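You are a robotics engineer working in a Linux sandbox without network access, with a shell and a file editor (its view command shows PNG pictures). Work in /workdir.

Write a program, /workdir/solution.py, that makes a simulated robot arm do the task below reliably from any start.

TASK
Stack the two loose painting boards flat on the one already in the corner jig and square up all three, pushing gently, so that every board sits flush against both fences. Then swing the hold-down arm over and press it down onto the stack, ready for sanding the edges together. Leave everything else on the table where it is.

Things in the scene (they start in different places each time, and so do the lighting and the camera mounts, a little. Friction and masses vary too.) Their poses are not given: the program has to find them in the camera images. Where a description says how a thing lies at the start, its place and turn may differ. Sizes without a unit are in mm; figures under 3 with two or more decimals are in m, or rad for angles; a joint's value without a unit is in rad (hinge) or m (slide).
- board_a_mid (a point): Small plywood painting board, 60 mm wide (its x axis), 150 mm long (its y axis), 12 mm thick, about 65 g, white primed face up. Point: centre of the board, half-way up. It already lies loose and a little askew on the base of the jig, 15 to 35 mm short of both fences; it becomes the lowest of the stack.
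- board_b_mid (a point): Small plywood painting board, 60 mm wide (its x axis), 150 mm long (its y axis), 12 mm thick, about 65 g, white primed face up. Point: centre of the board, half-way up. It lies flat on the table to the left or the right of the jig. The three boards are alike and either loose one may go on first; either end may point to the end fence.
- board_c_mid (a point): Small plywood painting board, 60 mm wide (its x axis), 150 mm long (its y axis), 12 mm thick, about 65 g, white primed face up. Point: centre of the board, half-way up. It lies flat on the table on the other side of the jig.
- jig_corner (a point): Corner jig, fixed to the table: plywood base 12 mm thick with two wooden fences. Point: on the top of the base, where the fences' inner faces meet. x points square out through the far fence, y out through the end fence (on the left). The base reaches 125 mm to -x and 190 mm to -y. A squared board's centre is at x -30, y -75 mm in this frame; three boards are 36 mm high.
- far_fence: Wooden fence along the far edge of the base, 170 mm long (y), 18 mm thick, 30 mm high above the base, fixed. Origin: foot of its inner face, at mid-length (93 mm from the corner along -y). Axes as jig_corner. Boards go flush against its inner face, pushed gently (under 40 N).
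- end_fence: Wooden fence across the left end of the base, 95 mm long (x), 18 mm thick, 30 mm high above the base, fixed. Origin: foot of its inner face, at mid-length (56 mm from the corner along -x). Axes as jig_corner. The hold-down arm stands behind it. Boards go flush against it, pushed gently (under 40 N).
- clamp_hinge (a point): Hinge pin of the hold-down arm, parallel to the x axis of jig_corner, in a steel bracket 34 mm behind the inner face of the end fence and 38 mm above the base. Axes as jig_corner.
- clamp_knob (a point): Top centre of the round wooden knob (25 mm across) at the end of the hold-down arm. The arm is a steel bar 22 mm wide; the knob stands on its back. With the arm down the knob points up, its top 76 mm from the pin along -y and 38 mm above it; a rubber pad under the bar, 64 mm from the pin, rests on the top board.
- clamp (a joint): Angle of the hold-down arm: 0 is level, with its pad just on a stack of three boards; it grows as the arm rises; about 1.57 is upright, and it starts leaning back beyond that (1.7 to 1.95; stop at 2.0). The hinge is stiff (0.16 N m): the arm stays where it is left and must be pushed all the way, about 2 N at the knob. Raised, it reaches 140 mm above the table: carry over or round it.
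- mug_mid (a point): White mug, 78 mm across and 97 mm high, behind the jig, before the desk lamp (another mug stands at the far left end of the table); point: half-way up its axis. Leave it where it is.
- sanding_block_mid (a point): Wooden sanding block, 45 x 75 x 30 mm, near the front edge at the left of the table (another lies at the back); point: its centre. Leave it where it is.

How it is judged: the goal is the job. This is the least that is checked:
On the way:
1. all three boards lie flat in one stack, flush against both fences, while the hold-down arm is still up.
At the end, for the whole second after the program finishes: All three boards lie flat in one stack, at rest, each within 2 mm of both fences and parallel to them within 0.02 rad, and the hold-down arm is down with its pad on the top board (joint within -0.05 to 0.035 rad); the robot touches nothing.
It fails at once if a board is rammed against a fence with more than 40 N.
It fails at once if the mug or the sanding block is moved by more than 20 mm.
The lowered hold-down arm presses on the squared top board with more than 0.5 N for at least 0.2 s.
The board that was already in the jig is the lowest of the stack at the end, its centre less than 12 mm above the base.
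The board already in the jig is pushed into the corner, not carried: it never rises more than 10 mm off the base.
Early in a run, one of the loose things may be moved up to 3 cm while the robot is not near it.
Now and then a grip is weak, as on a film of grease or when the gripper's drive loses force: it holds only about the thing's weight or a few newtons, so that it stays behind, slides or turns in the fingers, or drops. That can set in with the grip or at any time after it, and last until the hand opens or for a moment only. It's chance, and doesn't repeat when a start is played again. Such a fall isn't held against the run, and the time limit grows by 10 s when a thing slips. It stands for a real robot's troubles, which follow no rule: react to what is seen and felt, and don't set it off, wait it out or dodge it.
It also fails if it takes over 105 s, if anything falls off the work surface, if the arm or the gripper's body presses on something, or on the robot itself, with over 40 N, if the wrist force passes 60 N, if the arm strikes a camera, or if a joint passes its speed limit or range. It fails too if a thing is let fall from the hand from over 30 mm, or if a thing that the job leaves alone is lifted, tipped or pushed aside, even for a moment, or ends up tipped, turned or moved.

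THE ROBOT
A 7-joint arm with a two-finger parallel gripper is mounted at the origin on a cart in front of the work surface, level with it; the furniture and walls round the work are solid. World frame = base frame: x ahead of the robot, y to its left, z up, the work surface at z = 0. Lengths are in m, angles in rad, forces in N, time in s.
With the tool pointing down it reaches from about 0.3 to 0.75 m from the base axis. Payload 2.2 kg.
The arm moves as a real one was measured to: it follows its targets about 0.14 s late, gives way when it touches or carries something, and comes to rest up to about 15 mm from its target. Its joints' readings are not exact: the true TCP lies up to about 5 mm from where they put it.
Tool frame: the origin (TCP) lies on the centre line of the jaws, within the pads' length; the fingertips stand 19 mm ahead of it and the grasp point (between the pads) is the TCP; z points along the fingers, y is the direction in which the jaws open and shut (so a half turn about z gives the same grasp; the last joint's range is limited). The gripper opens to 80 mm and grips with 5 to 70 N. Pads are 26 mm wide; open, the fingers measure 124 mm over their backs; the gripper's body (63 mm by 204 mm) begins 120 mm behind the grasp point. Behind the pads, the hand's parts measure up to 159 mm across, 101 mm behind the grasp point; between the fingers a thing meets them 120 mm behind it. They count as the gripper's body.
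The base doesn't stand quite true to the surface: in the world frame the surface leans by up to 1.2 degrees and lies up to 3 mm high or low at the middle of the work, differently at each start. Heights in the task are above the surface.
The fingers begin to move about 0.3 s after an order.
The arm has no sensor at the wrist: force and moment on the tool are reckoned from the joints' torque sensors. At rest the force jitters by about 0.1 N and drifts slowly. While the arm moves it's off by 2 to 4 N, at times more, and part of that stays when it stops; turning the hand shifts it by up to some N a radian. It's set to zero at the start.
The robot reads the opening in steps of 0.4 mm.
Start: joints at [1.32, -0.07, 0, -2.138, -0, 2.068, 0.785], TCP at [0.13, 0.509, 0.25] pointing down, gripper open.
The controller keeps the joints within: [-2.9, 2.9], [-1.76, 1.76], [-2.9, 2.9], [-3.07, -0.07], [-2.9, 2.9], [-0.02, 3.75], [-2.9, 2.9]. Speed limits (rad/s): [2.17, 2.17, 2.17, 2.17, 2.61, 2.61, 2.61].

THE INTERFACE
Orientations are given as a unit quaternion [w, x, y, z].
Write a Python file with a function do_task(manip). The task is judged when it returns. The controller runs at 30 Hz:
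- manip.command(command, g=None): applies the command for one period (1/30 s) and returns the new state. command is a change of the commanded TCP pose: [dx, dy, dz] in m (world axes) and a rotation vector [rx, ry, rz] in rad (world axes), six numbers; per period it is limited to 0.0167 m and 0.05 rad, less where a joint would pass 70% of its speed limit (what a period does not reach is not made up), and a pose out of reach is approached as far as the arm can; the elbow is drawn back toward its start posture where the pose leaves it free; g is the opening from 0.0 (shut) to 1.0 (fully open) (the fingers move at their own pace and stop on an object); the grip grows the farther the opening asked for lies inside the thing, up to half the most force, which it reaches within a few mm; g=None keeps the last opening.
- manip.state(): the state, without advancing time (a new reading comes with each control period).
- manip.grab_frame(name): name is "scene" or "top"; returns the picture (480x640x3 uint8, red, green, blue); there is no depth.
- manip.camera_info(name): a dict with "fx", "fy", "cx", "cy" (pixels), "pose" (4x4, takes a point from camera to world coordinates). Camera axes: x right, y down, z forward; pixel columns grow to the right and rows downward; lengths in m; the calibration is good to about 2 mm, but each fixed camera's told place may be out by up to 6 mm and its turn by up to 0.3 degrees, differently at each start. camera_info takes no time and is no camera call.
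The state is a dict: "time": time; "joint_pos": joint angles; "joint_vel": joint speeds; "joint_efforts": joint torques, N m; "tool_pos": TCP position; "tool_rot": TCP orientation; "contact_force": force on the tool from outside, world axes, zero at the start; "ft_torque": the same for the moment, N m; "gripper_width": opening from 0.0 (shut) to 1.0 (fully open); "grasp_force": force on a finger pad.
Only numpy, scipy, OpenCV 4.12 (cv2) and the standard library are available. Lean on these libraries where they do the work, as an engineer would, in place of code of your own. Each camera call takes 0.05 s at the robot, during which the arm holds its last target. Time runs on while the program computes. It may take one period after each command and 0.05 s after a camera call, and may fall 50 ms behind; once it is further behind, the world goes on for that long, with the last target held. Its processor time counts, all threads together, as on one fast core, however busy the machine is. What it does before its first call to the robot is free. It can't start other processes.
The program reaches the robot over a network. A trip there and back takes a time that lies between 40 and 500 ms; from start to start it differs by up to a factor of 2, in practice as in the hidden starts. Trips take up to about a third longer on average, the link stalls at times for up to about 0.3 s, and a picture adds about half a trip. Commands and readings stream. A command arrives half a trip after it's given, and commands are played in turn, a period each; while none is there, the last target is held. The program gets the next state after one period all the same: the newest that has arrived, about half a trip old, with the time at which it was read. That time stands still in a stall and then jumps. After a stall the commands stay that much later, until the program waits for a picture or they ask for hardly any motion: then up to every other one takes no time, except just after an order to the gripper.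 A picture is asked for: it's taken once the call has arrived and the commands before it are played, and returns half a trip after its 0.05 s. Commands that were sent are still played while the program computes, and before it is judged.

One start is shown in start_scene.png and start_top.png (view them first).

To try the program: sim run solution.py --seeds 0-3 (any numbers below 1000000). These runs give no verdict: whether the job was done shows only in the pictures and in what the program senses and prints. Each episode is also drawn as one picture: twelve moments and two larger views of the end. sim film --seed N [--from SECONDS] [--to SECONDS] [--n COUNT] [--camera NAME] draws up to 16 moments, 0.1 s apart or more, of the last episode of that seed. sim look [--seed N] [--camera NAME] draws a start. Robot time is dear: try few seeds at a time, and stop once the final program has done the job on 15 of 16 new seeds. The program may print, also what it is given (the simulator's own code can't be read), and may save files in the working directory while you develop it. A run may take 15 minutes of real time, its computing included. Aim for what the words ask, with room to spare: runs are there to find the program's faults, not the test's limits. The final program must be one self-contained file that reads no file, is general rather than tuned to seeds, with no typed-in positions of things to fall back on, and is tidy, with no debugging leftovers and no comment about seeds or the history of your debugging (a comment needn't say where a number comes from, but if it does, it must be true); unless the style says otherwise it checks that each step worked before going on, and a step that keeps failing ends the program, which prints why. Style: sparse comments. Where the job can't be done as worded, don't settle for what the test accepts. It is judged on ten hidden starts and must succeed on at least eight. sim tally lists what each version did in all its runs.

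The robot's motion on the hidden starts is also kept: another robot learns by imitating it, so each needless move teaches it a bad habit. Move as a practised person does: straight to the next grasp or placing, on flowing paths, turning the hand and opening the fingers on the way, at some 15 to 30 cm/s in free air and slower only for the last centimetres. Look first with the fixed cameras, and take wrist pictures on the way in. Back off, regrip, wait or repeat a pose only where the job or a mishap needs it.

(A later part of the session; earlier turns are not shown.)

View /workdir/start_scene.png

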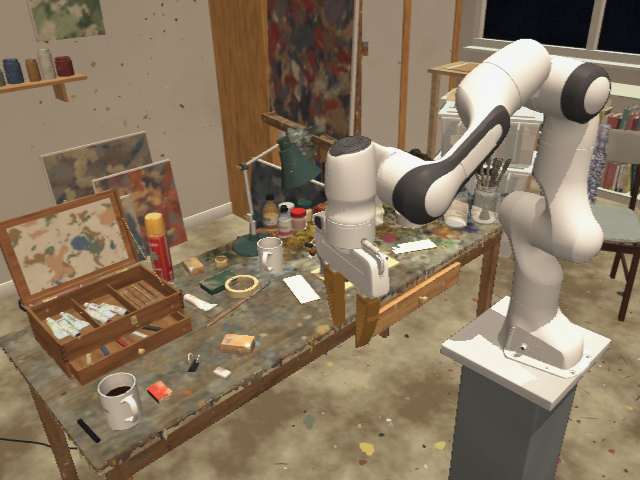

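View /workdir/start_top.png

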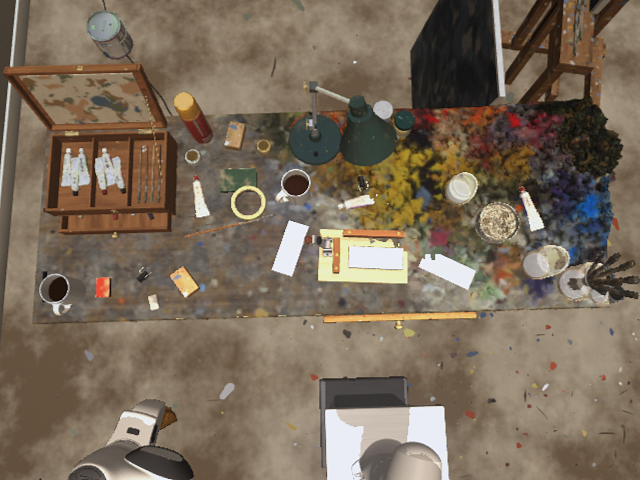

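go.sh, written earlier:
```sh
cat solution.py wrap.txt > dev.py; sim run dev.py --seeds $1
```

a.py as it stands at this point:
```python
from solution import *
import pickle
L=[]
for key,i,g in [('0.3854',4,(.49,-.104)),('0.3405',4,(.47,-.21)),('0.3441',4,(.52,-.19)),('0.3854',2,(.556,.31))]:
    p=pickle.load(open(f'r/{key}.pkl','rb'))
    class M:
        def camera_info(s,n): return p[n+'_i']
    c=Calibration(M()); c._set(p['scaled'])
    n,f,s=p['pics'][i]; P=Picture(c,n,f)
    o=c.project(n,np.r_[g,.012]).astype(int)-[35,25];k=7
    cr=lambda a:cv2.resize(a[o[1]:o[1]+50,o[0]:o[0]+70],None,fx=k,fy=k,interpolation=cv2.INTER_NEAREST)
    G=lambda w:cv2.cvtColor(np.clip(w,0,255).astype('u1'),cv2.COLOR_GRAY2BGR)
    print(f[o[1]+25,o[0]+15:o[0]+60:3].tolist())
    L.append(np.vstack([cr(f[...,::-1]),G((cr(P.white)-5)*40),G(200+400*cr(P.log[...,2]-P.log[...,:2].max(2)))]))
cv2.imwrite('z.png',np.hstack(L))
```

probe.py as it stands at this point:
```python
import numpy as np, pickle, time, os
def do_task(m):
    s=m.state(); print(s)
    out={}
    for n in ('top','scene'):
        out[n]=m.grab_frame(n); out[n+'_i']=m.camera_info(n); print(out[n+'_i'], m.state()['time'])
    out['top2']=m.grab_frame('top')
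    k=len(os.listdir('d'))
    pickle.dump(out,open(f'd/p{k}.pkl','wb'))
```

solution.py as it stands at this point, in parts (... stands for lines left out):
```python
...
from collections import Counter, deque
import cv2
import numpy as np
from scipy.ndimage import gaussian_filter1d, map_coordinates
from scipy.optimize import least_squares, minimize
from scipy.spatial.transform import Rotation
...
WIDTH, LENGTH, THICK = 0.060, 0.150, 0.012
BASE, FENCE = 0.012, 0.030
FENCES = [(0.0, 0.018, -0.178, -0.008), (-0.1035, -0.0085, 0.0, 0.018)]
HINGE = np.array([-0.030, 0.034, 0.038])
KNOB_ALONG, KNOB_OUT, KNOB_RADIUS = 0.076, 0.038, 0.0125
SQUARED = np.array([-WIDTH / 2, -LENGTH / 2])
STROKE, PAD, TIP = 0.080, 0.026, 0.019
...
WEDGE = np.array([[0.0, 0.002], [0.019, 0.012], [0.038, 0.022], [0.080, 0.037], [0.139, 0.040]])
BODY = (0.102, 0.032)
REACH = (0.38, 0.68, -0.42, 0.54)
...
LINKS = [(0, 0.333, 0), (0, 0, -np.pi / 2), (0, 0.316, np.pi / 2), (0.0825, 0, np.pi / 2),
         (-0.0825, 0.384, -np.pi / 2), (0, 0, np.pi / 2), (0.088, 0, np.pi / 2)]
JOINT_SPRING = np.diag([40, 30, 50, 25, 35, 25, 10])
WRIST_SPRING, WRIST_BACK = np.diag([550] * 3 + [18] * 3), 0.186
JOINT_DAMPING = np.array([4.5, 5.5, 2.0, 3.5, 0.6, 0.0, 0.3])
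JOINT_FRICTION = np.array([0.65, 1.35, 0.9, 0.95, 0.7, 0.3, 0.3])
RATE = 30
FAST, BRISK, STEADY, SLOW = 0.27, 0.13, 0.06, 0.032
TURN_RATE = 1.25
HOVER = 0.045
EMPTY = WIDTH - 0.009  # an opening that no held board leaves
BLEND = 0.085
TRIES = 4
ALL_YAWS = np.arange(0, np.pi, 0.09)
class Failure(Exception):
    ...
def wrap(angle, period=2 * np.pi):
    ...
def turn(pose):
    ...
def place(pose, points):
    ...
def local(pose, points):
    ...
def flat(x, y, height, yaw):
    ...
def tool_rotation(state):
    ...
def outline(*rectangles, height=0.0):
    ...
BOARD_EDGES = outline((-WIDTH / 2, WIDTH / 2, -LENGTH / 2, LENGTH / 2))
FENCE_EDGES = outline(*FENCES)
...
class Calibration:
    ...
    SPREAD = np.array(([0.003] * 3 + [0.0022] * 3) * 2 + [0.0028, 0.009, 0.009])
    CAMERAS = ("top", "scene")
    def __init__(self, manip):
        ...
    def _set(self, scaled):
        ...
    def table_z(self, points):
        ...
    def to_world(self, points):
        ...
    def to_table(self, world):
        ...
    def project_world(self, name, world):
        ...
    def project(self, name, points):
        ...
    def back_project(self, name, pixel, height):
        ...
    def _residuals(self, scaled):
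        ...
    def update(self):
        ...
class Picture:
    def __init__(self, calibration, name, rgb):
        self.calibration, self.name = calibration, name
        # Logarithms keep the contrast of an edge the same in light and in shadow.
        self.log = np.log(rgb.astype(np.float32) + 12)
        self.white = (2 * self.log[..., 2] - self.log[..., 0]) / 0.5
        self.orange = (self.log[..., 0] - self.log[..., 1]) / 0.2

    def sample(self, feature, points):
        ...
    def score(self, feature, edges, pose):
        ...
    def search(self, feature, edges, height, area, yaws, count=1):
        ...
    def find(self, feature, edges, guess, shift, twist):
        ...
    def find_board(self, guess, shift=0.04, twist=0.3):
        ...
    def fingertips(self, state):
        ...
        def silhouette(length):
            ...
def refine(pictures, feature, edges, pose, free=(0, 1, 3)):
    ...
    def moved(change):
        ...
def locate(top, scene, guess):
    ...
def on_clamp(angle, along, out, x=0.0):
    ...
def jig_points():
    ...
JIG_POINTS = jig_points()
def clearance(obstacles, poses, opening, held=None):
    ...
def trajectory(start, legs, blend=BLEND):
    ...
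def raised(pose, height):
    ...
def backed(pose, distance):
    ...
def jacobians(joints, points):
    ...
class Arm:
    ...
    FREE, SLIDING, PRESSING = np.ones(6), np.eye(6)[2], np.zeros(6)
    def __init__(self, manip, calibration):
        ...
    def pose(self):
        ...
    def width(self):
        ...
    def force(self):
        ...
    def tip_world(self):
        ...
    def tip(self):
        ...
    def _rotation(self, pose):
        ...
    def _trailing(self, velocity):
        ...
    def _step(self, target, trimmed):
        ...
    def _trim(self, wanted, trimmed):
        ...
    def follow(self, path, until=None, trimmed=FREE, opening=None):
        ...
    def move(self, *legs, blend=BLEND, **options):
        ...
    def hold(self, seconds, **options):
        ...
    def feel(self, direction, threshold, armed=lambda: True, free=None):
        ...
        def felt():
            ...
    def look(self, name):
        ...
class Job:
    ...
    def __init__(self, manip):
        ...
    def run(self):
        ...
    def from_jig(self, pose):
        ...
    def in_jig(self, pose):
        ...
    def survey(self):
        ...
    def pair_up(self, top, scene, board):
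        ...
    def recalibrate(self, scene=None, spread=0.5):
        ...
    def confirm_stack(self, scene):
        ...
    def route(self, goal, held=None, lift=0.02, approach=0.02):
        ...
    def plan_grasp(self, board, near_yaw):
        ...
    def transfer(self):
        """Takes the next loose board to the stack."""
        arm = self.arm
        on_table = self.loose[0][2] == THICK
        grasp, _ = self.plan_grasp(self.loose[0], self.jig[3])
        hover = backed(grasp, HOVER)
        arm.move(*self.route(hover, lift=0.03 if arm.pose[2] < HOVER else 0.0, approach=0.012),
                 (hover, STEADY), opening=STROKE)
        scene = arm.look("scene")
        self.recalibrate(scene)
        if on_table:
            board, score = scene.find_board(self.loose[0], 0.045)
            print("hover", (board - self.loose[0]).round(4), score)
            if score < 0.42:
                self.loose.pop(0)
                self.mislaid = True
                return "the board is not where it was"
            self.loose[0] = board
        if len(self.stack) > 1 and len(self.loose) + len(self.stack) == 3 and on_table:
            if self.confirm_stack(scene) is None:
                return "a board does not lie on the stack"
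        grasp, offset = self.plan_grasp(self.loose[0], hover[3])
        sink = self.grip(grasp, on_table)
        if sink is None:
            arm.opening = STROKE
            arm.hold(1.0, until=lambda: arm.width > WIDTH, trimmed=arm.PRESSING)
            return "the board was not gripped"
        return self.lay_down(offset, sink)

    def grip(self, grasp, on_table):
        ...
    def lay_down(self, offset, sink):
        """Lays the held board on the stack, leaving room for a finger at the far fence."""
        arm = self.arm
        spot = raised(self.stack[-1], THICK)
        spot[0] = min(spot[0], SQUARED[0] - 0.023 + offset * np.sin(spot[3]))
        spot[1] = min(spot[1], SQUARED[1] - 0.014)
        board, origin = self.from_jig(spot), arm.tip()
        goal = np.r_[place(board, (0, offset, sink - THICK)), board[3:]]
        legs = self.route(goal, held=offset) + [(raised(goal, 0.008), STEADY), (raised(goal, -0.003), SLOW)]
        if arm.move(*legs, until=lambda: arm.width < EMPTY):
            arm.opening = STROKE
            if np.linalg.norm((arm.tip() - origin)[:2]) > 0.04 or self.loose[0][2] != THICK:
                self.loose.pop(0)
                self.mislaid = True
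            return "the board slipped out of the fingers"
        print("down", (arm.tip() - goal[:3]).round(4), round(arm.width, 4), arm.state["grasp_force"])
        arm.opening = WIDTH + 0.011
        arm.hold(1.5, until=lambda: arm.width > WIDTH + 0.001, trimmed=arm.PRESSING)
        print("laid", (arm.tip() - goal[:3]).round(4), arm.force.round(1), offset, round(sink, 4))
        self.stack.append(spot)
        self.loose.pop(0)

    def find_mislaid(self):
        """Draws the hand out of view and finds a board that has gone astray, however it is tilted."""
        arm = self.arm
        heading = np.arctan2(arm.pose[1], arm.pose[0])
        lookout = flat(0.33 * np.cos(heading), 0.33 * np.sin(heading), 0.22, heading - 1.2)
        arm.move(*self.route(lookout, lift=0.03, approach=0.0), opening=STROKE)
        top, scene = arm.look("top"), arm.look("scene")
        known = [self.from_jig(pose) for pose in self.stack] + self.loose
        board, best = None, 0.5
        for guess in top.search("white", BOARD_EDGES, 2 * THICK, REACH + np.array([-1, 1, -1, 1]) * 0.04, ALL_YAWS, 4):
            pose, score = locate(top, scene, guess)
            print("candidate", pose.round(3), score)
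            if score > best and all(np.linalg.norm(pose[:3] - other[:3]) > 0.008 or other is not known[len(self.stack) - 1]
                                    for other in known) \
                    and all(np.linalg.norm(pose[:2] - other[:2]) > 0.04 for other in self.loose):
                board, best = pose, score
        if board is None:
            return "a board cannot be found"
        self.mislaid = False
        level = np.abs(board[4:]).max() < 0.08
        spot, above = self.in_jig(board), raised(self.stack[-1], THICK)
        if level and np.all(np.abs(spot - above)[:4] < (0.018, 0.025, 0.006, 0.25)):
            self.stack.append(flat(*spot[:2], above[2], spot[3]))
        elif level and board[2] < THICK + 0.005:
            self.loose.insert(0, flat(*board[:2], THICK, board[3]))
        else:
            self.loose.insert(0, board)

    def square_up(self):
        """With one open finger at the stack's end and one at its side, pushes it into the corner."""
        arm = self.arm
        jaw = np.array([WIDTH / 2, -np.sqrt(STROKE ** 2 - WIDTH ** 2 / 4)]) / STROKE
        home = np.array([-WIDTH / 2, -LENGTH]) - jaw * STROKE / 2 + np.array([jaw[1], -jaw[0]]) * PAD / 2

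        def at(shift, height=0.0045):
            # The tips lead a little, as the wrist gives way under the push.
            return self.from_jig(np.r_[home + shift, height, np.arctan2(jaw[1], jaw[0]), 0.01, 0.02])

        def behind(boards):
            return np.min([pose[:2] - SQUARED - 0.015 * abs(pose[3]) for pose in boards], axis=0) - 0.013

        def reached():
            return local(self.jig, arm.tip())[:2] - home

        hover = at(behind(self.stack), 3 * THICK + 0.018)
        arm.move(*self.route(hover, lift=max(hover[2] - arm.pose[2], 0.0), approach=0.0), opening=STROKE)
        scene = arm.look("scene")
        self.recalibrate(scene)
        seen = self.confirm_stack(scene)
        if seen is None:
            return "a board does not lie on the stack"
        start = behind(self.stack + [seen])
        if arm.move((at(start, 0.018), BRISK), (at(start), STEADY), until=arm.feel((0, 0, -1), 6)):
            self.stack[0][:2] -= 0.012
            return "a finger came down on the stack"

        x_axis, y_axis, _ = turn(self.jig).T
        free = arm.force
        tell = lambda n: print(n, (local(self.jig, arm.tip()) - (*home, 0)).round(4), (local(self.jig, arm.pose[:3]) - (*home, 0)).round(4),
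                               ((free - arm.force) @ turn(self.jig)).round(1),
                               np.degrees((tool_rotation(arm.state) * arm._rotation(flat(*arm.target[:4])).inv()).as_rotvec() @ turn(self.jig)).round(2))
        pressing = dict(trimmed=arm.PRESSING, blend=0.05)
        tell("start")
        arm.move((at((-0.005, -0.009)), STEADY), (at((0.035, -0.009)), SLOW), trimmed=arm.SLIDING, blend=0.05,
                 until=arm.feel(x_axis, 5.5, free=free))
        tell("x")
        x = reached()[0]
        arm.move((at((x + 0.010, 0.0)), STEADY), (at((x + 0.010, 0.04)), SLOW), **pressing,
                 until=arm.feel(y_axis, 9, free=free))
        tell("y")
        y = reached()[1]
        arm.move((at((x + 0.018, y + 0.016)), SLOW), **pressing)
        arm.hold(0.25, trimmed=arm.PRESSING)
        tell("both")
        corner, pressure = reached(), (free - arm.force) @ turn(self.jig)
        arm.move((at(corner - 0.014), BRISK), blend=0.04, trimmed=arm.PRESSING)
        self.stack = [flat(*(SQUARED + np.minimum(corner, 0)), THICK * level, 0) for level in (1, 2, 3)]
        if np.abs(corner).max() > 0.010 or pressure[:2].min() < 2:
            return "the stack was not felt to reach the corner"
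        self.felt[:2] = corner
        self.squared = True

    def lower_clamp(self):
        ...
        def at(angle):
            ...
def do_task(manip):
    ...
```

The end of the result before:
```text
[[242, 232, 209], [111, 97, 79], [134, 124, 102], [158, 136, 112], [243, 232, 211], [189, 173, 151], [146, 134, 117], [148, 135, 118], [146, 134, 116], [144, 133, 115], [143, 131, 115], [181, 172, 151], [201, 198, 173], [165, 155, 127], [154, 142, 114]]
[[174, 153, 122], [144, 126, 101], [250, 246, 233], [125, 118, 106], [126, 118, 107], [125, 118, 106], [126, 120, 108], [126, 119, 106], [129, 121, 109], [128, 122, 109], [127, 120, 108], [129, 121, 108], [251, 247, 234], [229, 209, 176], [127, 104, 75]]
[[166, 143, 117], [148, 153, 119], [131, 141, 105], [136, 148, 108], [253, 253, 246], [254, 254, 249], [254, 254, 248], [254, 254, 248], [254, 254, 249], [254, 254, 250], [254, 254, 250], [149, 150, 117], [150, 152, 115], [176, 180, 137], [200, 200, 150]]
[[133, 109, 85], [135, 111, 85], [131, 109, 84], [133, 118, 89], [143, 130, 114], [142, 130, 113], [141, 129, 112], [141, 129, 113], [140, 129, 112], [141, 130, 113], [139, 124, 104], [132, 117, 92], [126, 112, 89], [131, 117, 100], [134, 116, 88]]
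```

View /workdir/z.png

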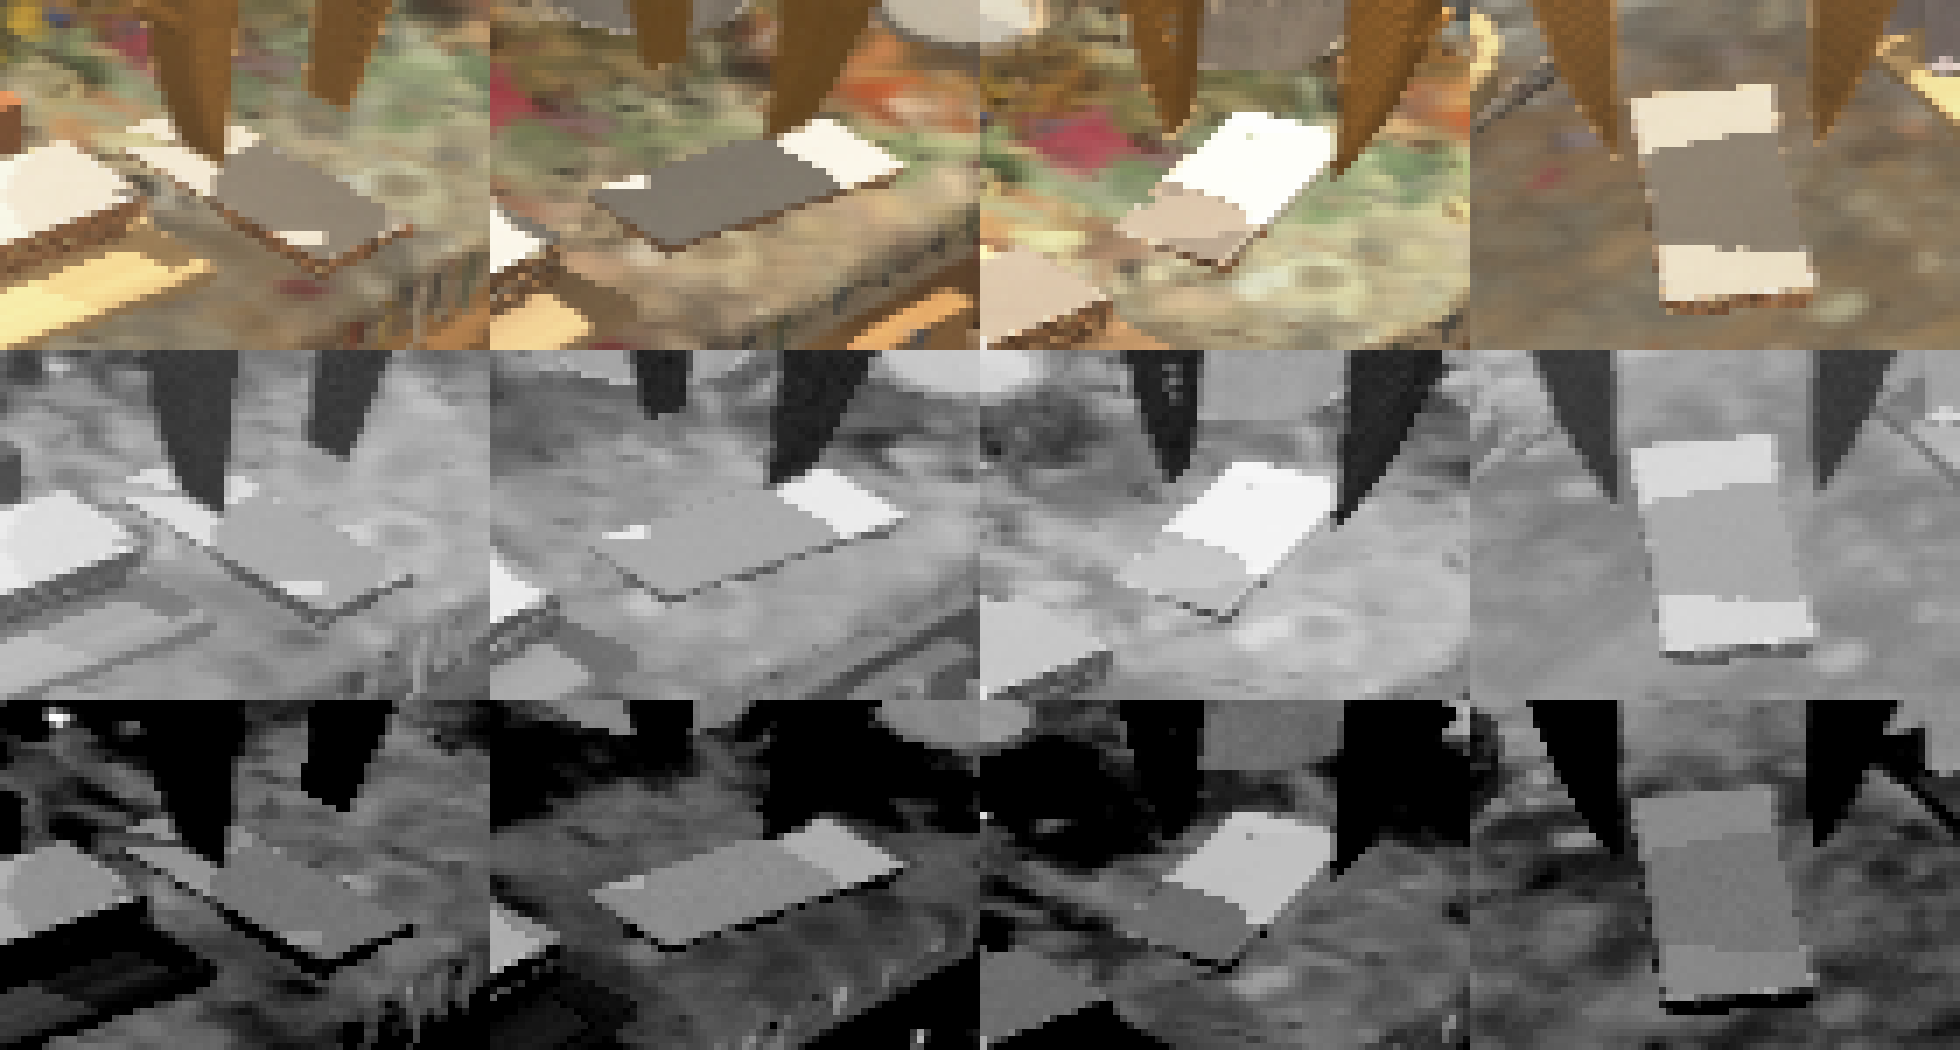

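```bash
cd /workdir; python3 - <<'E'
s=open('solution.py').read()
def rep(a,b):
    global s
    assert s.count(a)==1,a
    s=s.replace(a,b)
rep('''        self.white = (2 * self.log[..., 2] - self.log[..., 0]) / 0.5
        self.orange = (self.log[..., 0] - self.log[..., 1]) / 0.2
''','''        red, green, blue = cv2.split(self.log)
        self.white = (blue + 4 * (blue - np.maximum(red, green))) / 0.75
        self.orange = (red - green) / 0.2
''')
rep('''            if score < 0.42:
                self.loose.pop(0)
                self.mislaid = True
                return "the board is not where it was"
            self.loose[0] = board
''','''            if score > 0.6 or score > 0.35 and np.linalg.norm((board - self.loose[0])[:2]) > 0.010:
                self.loose[0] = board
''')
rep('''            arm.hold(1.0, until=lambda: arm.width > WIDTH, trimmed=arm.PRESSING)
''','''            arm.hold(1.0, until=lambda: arm.width > WIDTH, trimmed=arm.PRESSING)
            self.lose_board()
''')
rep('''                self.loose.pop(0)
                self.mislaid = True
            return "the board slipped''','''                self.lose_board()
            return "the board slipped''')
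rep('''    def find_mislaid(self):''','''    def lose_board(self):
        self.loose.pop(0)
        self.mislaid = True

    def find_mislaid(self):''')
rep('''        arm.hold(1.5, until=lambda: arm.width > WIDTH + 0.001, trimmed=arm.PRESSING)
''','''        self.stack.append(spot)
        self.loose.pop(0)
        arm.hold(0.1, trimmed=arm.PRESSING)
        if self.loose:
            board, score = arm.look("scene").find_board(self.loose[0], 0.045)
            print("next", (board - self.loose[0]).round(4), score)
            if score > 0.65:
                self.loose[0] = board
        arm.hold(1.5, until=lambda: arm.width > WIDTH + 0.001, trimmed=arm.PRESSING)
''')
rep('''offset, round(sink, 4))
        self.stack.append(spot)
        self.loose.pop(0)
''','''offset, round(sink, 4))
''')
rep("(at((-0.005, -0.009)), STEADY), (at((0.035, -0.009)), SLOW)","(at((-0.003, start[1] + 0.004)), STEADY), (at((0.035, start[1] + 0.004)), SLOW)")
rep('''        arm.move((at((x + 0.010, 0.0)), STEADY), (at((x + 0.010, 0.04)), SLOW), **pressing,
                 until=arm.feel(y_axis, 9, free=free))''','''        arm.move((at((x + 0.002, start[1] + 0.010)), BRISK), (at((x + 0.002, 0.0)), STEADY),
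                 (at((x + 0.002, 0.04)), SLOW), **pressing, until=arm.feel(y_axis, 7.5, free=free))''')
rep('''at((x + 0.018, y + 0.016)), SLOW)''','''at((x + 0.016, y + 0.005)), SLOW)''')
rep("pressure[:2].min() < 2","pressure[0] < 2")
open('solution.py','w').write(s)
E
sed -i "s/jig,s1=top.find('orange',FENCE_EDGES,j.jig,.012,.06);/jig,s1=j.jig,0;/" wrap.txt
cat > a.py <<'E'
from solution import *
import pickle
np.set_printoptions(precision=3,suppress=True,linewidth=200)
class M:
    def __init__(s,p): s.p=p
    def camera_info(s,n): return s.p[n+'_i']
for key,i,g in [('0.3854',4,(.49,-.104,1.46)),('0.3405',4,(.49,-.21,2.98)),('0.3441',4,(.51,-.18,.25)),('0.3854',2,(.556,.31,.97))]:
    p=pickle.load(open(f'r/{key}.pkl','rb')); c=Calibration(M(p)); c._set(p['scaled'])
    n,f,s=p['pics'][i]; print(*Picture(c,n,f).find_board(flat(*g[:2],.012,g[2]),.045))
for k in range(12):
    p=pickle.load(open(f'd/p{k}.pkl','rb')); c=Calibration(M(p)); top=Picture(c,'top',p['top']); sc=Picture(c,'scene',p['scene'])
    B=[refine([top],'white',BOARD_EDGES,g) for g in top.search('white',BOARD_EDGES,THICK,REACH,ALL_YAWS,5)]
    print(np.array([s for _,s in B]),np.array([b[1] for b,s in B]),np.array([sc.find_board(b,.028,0)[1] for b,s in B[:3]]))
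E
python3 a.py; sh go.sh 4-7
```

```text
[ 0.494 -0.108  0.012  1.559  0.     0.   ] 0.37872186303138733
[ 0.47  -0.213  0.012  2.968  0.     0.   ] 0.7411832213401794
[ 0.518 -0.189  0.012  0.261  0.     0.   ] 0.7803549766540527
[0.552 0.315 0.012 0.989 0.    0.   ] 0.7641996741294861
[0.992 0.914 0.997 0.51  0.502] [ 0.055 -0.14   0.432  0.377  0.483] [0.166 0.868 0.984]
[0.987 0.997 0.937 0.51  0.52 ] [ 0.11   0.391 -0.204  0.449  0.166] [0.064 0.977 0.821]
[0.997 0.989 0.862 0.527 0.469] [ 0.374  0.028 -0.129 -0.144  0.175] [0.982 0.227 0.805]
[0.998 0.991 0.988 0.55  0.454] [ 0.302 -0.003 -0.223 -0.036  0.068] [0.975 0.403 0.921]
[0.99  0.935 0.974 0.488 0.564] [ 0.366 -0.183  0.029  0.028 -0.239] [0.975 0.882 0.225]
[0.986 0.961 0.727 0.495 0.511] [ 0.311  0.042 -0.108 -0.039 -0.015] [0.949 0.236 0.559]
[0.986 0.993 0.957 0.552 0.471] [-0.     0.356 -0.205 -0.035  0.024] [0.302 0.968 0.873]
[0.994 0.993 0.976 0.541 0.362] [ 0.26   0.014 -0.224 -0.015  0.089] [0.665 0.292 0.9  ]
[0.993 0.962 0.939 0.505 0.507] [ 0.336 -0.178  0.046  0.187 -0.031] [0.982 0.92  0.15 ]
[0.986 0.969 0.947 0.619 0.497] [ 0.4    0.078 -0.239  0.021 -0.301] [0.963 0.12  0.886]
[0.992 0.996 0.803 0.515 0.467] [ 0.079  0.402 -0.122  0.02  -0.113] [0.104 0.97  0.747]
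[0.998 0.996 0.856 0.477 0.483] [ 0.054  0.413 -0.184  0.486  0.356] [0.176 0.972 0.718]
seed 4: ran (40.47 s, 0.09 s of it while the program computed)
  peaks (forces smoothed over 0.04 s; joint_speed as a share of its limit): {'wrist_N': 30.18, 'joint_speed': 0.46}
  printed:
    3.3 hover [-0.0001  0.0004  0.      0.0152  0.      0.    ] 0.77140873670578
    4.6 touch True [-0.0016  0.0028  0.0038]
    5.3 first [-0.0525 -0.0996  0.012  -0.0086  0.      0.    ] [-0.0525 -0.0996  0.012  -0.0077  0.      0.    ] 0.9754534363746643
    5.5 grip 0.0571 34.97247889637947 [ 0.0026 -0.0044  0.0011]
    8.6 down [-0.0014 -0.003   0.0017] 0.0571 35.00153258442879
    9.0 next [ 0.0071 -0.0041  0.      0.0138  0.      0.    ] 0.7172601819038391
    9.2 laid [-0.0008 -0.0021  0.0015] [ 0.8 -0.   0.5] 0.0 0.0016
    11.4 hover [-0.0347  0.0024  0.     -0.0257  0.      0.    ] 0.3663894236087799
    11.4 stack [-0.053  -0.0996  0.024  -0.0077  0.      0.    ] [-0.0554 -0.102   0.024   0.0104  0.      0.    ] 0.953050434589386
    12.8 touch True [-0.0001  0.0014  0.0029]
    13.6 grip 0.0571 34.959905072682886 [ 0.0001 -0.0003  0.0013]
    15.8 down [ 0.0033 -0.0108  0.0043] 0.0551 34.97310921549797
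    16.4 laid [ 0.0035 -0.01    0.0035] [-0.1 -0.9  1.7] 0.0 0.0016
    18.3 stack [-0.053  -0.0996  0.036  -0.0077  0.      0.    ] [-0.0544 -0.0715  0.036  -0.0309  0.      0.    ] 0.8622596263885498
    19.2 start [-0.0392 -0.0363  0.0082] [-0.0379 -0.0377  0.0045] [0. 0. 0.] [ 1.32 -0.89  0.15]
    20.9 x [ 0.0092 -0.0297  0.005 ] [ 0.0274 -0.0337  0.0045] [ 5.9  0.8 -4.2] [ 1.19 -0.04  0.06]
    21.9 y [ 0.0072 -0.0019  0.0038] [0.0112 0.0098 0.0045] [ 0.1  8.5 -0.8] [ 1.31 -0.46 -0.03]
    22.9 both [ 0.0086 -0.0023  0.0038] [0.0252 0.0031 0.0045] [ 6.1  4.5 -3. ] [ 0.85  0.76 -0.36]
    25.5 check 0.7660709619522095 [-0.0009  0.0014] -0.004882473071812665
    29.2 clamp False [ 0.0007  0.0033 -0.0296] [1.31994019 2.1910016  0.58222471]
    30.3 the hold-down arm was not felt to rest on the stack
    35.3 clamp True [ 0.0008  0.004  -0.0059] [-2.87357939  0.52441264 13.54799103]
    36.4 END
    39.1 FINAL 0 0.95 [0.4 0.3] -0.0005
    39.1 key 0.3854
seed 5: ran (47.62 s, 0.1 s of it while the program computed)
  peaks (forces smoothed over 0.04 s; joint_speed as a share of its limit): {'wrist_N': 30.22, 'joint_speed': 0.44}
  printed:
    2.8 hover [-0.0008 -0.0008  0.      0.0136  0.      0.    ] 0.7717839479446411
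    3.9 touch True [-0.0019  0.0008  0.0037]
    4.5 first [-0.0613 -0.0995  0.012  -0.0344  0.      0.    ] [-0.0612 -0.0999  0.012  -0.032   0.      0.    ] 0.9800539612770081
    4.8 grip 0.0571 34.99904983365923 [ 0.0017 -0.002   0.001 ]
    7.7 down [-0.0011 -0.0028  0.0006] 0.0555 35.00104933977127
    8.1 next [ 0.0168 -0.0096  0.      0.0118  0.      0.    ] 0.9159607887268066
    8.2 laid [-0.0005 -0.0021  0.0008] [-0.3 -1.1 -0.3] 0.0 0.0013
    10.1 hover [ 0.0008 -0.0001  0.     -0.016   0.      0.    ] 0.6852671504020691
    10.1 stack [-0.0612 -0.0999  0.024  -0.032   0.      0.    ] [-0.0654 -0.0963  0.024  -0.0391  0.      0.    ] 0.8147056698799133
    11.4 touch True [-0.0007  0.0007 -0.0029]
    12.2 grip 0.0559 34.98369947075844 [0.0007 0.0003 0.0018]
    12.8 the board slipped out of the fingers
    13.9 hover [-0.0036 -0.0015  0.     -0.0235  0.      0.    ] 0.710766077041626
    13.9 stack [-0.0612 -0.0999  0.024  -0.032   0.      0.    ] [-0.0651 -0.0964  0.024  -0.0369  0.      0.    ] 0.8207698464393616
    15.0 touch True [-0.0013  0.0021 -0.0002]
    15.8 grip 0.0559 34.974071234464645 [ 0.0004 -0.0007  0.0016]
    17.8 down [-0.0021  0.0017  0.0005] 0.0559 34.97816562652588
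    18.4 laid [-0.0021  0.001   0.0005] [ 0.4 -0.1  0.1] 0.0 0.0015
    20.3 stack [-0.0612 -0.0999  0.036  -0.032   0.      0.    ] [-0.0718 -0.1012  0.036  -0.0158  0.      0.    ] 0.7528867721557617
    21.2 start [-0.0533 -0.0386  0.0078] [-0.055  -0.0395  0.0045] [0. 0. 0.] [ 1.28 -0.86  0.04]
    22.6 x [-0.0017 -0.0339  0.0046] [ 0.0097 -0.0355  0.0045] [ 5.7 -0.4 -0.8] [ 1.44 -0.27  0.27]
    23.5 y [ 0.0027 -0.0105  0.004 ] [0.0003 0.0061 0.0045] [0.3 7.8 0.6] [ 1.09 -0.69 -0.26]
    24.6 both [ 0.0082 -0.0107  0.0042] [ 0.0143 -0.0055  0.0045] [5.  3.1 1.4] [ 0.93 -0.14 -0.21]
    25.1 the stack was not felt to reach the corner
    26.1 stack [-0.03   -0.0857  0.036   0.      0.      0.    ] [-0.0355 -0.0719  0.036   0.0315  0.      0.    ] 0.8071931600570679
    27.0 start [-0.0193 -0.0229  0.0031] [-0.019  -0.0237  0.0045] [0. 0. 0.] [ 0.91 -0.61 -0.2 ]
    28.2 x [ 0.0082 -0.0199  0.0051] [ 0.0234 -0.0197  0.0045] [ 6.2  1.7 -1.6] [0.99 0.05 0.04]
    29.2 y [ 0.007  -0.0062  0.0038] [0.0102 0.0158 0.0045] [0.7 7.8 1.1] [ 0.45 -0.21 -0.35]
    30.4 both [ 0.0082 -0.0068  0.0038] [ 0.0242 -0.0012  0.0045] [ 7.1  2.6 -2.9] [ 0.17  0.86 -0.1 ]
    33.0 check 0.6865629553794861 [-0.0029 -0.0189] 0.012828745241703965
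    36.6 clamp False [ 0.0013  0.0016 -0.0295] [ 0.92370649 -1.09538202  0.44287381]
    37.7 the hold-down arm was not felt to rest on the stack
    42.7 clamp True [ 0.0047  0.0036 -0.0055] [-3.7019904  -0.85569134 12.96351272]
    43.8 END
    46.3 FINAL 0 0.93 [-2.4 -0.9] 0.0025
    46.3 key 0.3441
seed 6: ran (32.64 s, 0.06 s of it while the program computed)
  peaks (forces smoothed over 0.04 s; joint_speed as a share of its limit): {'wrist_N': 15.53, 'joint_speed': 0.42}
  printed:
    3.2 hover [-0.0004  0.0006  0.      0.001   0.      0.    ] 0.8755979537963867
    4.3 touch True [-0.0011  0.0005  0.0045]
    4.8 first [-0.0473 -0.0969  0.012   0.0262  0.      0.    ] [-0.0472 -0.097   0.012   0.0249  0.      0.    ] 0.9899847507476807
    5.1 grip 0.0571 34.99205097556114 [ 0.001  -0.0009  0.0014]
    8.2 down [-0.0008 -0.0019  0.0014] 0.0571 35.05303904414177
    8.6 next [-0.0177 -0.0098  0.      0.0097  0.      0.    ] 0.9002291560173035
    8.7 laid [-0.0004 -0.0016  0.0014] [-2.  -0.2  1.1] 0.0 0.0019
    10.7 hover [ 0.0001  0.0015  0.     -0.0038  0.      0.    ] 0.7630068063735962
    10.7 stack [-0.053  -0.097   0.024   0.0249  0.      0.    ] [-0.0524 -0.0997  0.024   0.0288  0.      0.    ] 0.9669044613838196
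    11.7 touch True [-0.0004  0.0012  0.0042]
    12.5 grip 0.0571 35.01589849591255 [ 0.0005 -0.      0.0015]
    14.5 down [-0.0047  0.0006  0.0003] 0.0571 34.989547580480576
    15.1 laid [-0.0008 -0.0025  0.0003] [-1.3  1.1  1. ] 0.0 0.0021
    17.3 stack [-0.053  -0.097   0.036   0.0249  0.      0.    ] [-0.056  -0.0952  0.036   0.036   0.      0.    ] 0.7854708433151245
    18.2 start [-0.0409 -0.0347  0.0089] [-0.0395 -0.0353  0.0045] [0. 0. 0.] [ 1.35 -1.03 -0.56]
    19.7 x [ 0.0032 -0.0297  0.0044] [ 0.0233 -0.0313  0.0045] [ 5.5  2.9 -3.2] [1.65 0.18 0.06]
    20.9 y [ 0.0019 -0.0032  0.0036] [0.0052 0.0138 0.0045] [-0.7  7.7  1.4] [ 1.22 -0.76 -0.56]
    22.0 both [ 0.0026 -0.0035  0.0037] [0.0192 0.0018 0.0045] [ 5.9  3.3 -1.8] [ 1.03  0.53 -0.69]
    24.8 check 0.9973065257072449 [-0.001  -0.0004] -0.007232612020281026
    27.9 clamp True [ 0.0012  0.0038 -0.0032] [-4.82099823  0.04598293 12.2468765 ]
    28.9 END
    31.3 FINAL 0 0.95 [-0.7  0.1] -0.0085
    31.3 key 0.3715
seed 7: ran (55.47 s, 0.13 s of it while the program computed)
  peaks (forces smoothed over 0.04 s; joint_speed as a share of its limit): {'wrist_N': 14.93, 'joint_speed': 0.62}
  printed:
    Traceback (most recent call last):
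      File "/workdir/dev.py", line 799, in do_task
        try: j.run()
             ~~~~~^^
      File "/workdir/dev.py", line 476, in run
        raise Failure(f"{trouble}, {TRIES} times")
    program.Failure: the stack is not seen flush with the fences, 4 times
    3.2 hover [ 0.002  -0.0026  0.     -0.0171  0.      0.    ] 0.7521779537200928
    4.3 touch True [0.0002 0.0007 0.0033]
    4.8 first [-0.0578 -0.0924  0.012   0.1188  0.      0.    ] [-0.0578 -0.0929  0.012   0.1192  0.      0.    ] 0.994850754737854
    5.1 grip 0.0571 34.95426803827286 [ 0.0004 -0.0001  0.0012]
    8.2 down [-0.0015 -0.0017 -0.    ] 0.0571 34.964649975299835
    8.6 next [ 0.0199  0.0113  0.     -0.0118  0.      0.    ] 0.9355062246322632
    8.7 laid [-0.0014 -0.0011 -0.0001] [-0.2 -1.5 -0.4] 0.0 0.0013
    10.7 hover [ 0.0001  0.0008  0.     -0.0017  0.      0.    ] 0.7144011855125427
    10.7 stack [-0.0578 -0.0929  0.024   0.1192  0.      0.    ] [-0.0623 -0.0919  0.024   0.1192  0.      0.    ] 0.9638754725456238
    12.2 touch True [ 0.0004  0.0014 -0.0003]
    13.2 grip 0.0571 34.951114654541016 [ 0.     -0.001   0.0013]
    15.2 down [-0.0052  0.0043  0.0064] 0.0571 34.924284517765045
    16.0 laid [-0.0043  0.0017  0.0004] [-0.7  0.1  1.1] 0.0 0.0013
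    18.2 stack [-0.0578 -0.0929  0.036   0.1192  0.      0.    ] [-0.0642 -0.0902  0.036   0.1213  0.      0.    ] 0.7994598746299744
    19.1 start [-0.0505 -0.0305  0.0086] [-0.049  -0.0327  0.0045] [0. 0. 0.] [ 1.34 -0.84 -0.76]
    20.3 x [-0.0078 -0.0264  0.0053] [ 0.0076 -0.0287  0.0045] [ 6.4 -0.1 -4.4] [ 1.52 -0.24 -0.4 ]
    21.5 y [-0.0085 -0.0036  0.0032] [-0.0058  0.0184  0.0045] [ 1.4  7.7 -0.5] [ 1.05 -0.52 -1.02]
    22.7 both [-0.0071 -0.0042  0.0032] [0.0082 0.0014 0.0045] [ 6.3  2.2 -2.6] [ 0.85  0.5  -0.76]
    25.5 check 0.9981481432914734 [-0.0088 -0.0037] 0.11187740385579992
    25.5 the stack is not seen flush with the fences
    27.5 stack [-0.0388 -0.0787  0.036   0.1119  0.      0.    ] [-0.0419 -0.0737  0.036   0.1334  0.      0.    ] 0.8142531514167786
    28.4 start [-0.0265 -0.0147  0.0164] [-0.0269 -0.0184  0.0045] [0. 0. 0.] [ 1.09 -1.05  0.16]
    29.6 x [-0.0036 -0.0127  0.0063] [ 0.0172 -0.0144  0.0045] [ 6.3 -0.5 -4.4] [1.21 0.27 0.16]
    30.3 y [-0.0049 -0.0043  0.0037] [-0.0016  0.0088  0.0045] [ 1.6  8.5 -0.3] [ 1.27 -0.42  0.01]
    31.3 both [-0.0046 -0.0046  0.0038] [0.0124 0.0007 0.0045] [ 6.4  3.1 -3. ] [ 0.97  0.8  -0.26]
    34.2 check 0.9985530972480774 [-0.0084 -0.0036] 0.10582608106949332
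    34.2 the stack is not seen flush with the fences
    36.3 stack [-0.0384 -0.0786  0.036   0.1058  0.      0.    ] [-0.0436 -0.0718  0.036   0.1217  0.      0.    ] 0.8024597764015198
    37.2 start [-0.0288 -0.0146  0.0108] [-0.0284 -0.0182  0.0045] [0. 0. 0.] [ 1.02 -0.91  0.13]
    38.2 x [-0.0018 -0.0127  0.0054] [ 0.0121 -0.0142  0.0045] [ 5.6 -0.3 -3.9] [ 1.15 -0.19  0.13]
    38.8 y [-0.0029 -0.0052  0.0037] [0.0002 0.0073 0.0045] [ 2.2  8.2 -1.2] [ 1.12 -0.3   0.06]
    39.8 both [-0.0025 -0.0056  0.0038] [ 0.0142 -0.0002  0.0045] [ 7.4  3.4 -3.6] [ 0.97  0.81 -0.18]
    42.6 check 0.9986492395401001 [-0.0084 -0.0035] 0.10691362089636147
    42.6 the stack is not seen flush with the fences
    44.9 stack [-0.0384 -0.0785  0.036   0.1069  0.      0.    ] [-0.0434 -0.0713  0.036   0.118   0.      0.    ] 0.8092037439346313
    45.8 start [-0.0282 -0.0154  0.0099] [-0.0281 -0.0186  0.0045] [0. 0. 0.] [ 1.04 -0.87  0.03]
    46.8 x [-0.0012 -0.0131  0.0053] [ 0.0122 -0.0146  0.0045] [ 5.6  0.2 -2.2] [ 1.19 -0.17  0.08]
    47.4 y [-0.0023 -0.0049  0.0037] [0.0008 0.0072 0.0045] [1.9 9.  1. ] [ 1.2  -0.24  0.06]
    48.4 both [-0.002  -0.0053  0.0038] [0.0148 0.0001 0.0045] [ 7.   2.9 -0.8] [ 1.    0.86 -0.2 ]
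    51.2 check 0.9986681938171387 [-0.0082 -0.0035] 0.1051667323015868
    51.2 the stack is not seen flush with the fences
    Traceback (most recent call last):
      File "/workdir/dev.py", line 799, in do_task
        try: j.run()
             ~~~~~^^
      File "/workdir/dev.py", line 476, in run
        raise Failure(f"{trouble}, {TRIES} times")
    program.Failure: the stack is not seen flush with the fences, 4 times
    
    51.2 END
    54.1 FINAL 0 1.0 [-8.3 -3.5] 0.106
    54.1 key 0.3553
seed 4 drawn, picture: /workdir/pics/film_24_4.png
seed 5 drawn, picture: /workdir/pics/film_24_5.png
seed 6 drawn, picture: /workdir/pics/film_24_6.png
seed 7 drawn, picture: /workdir/pics/film_24_7.png
4 run
```

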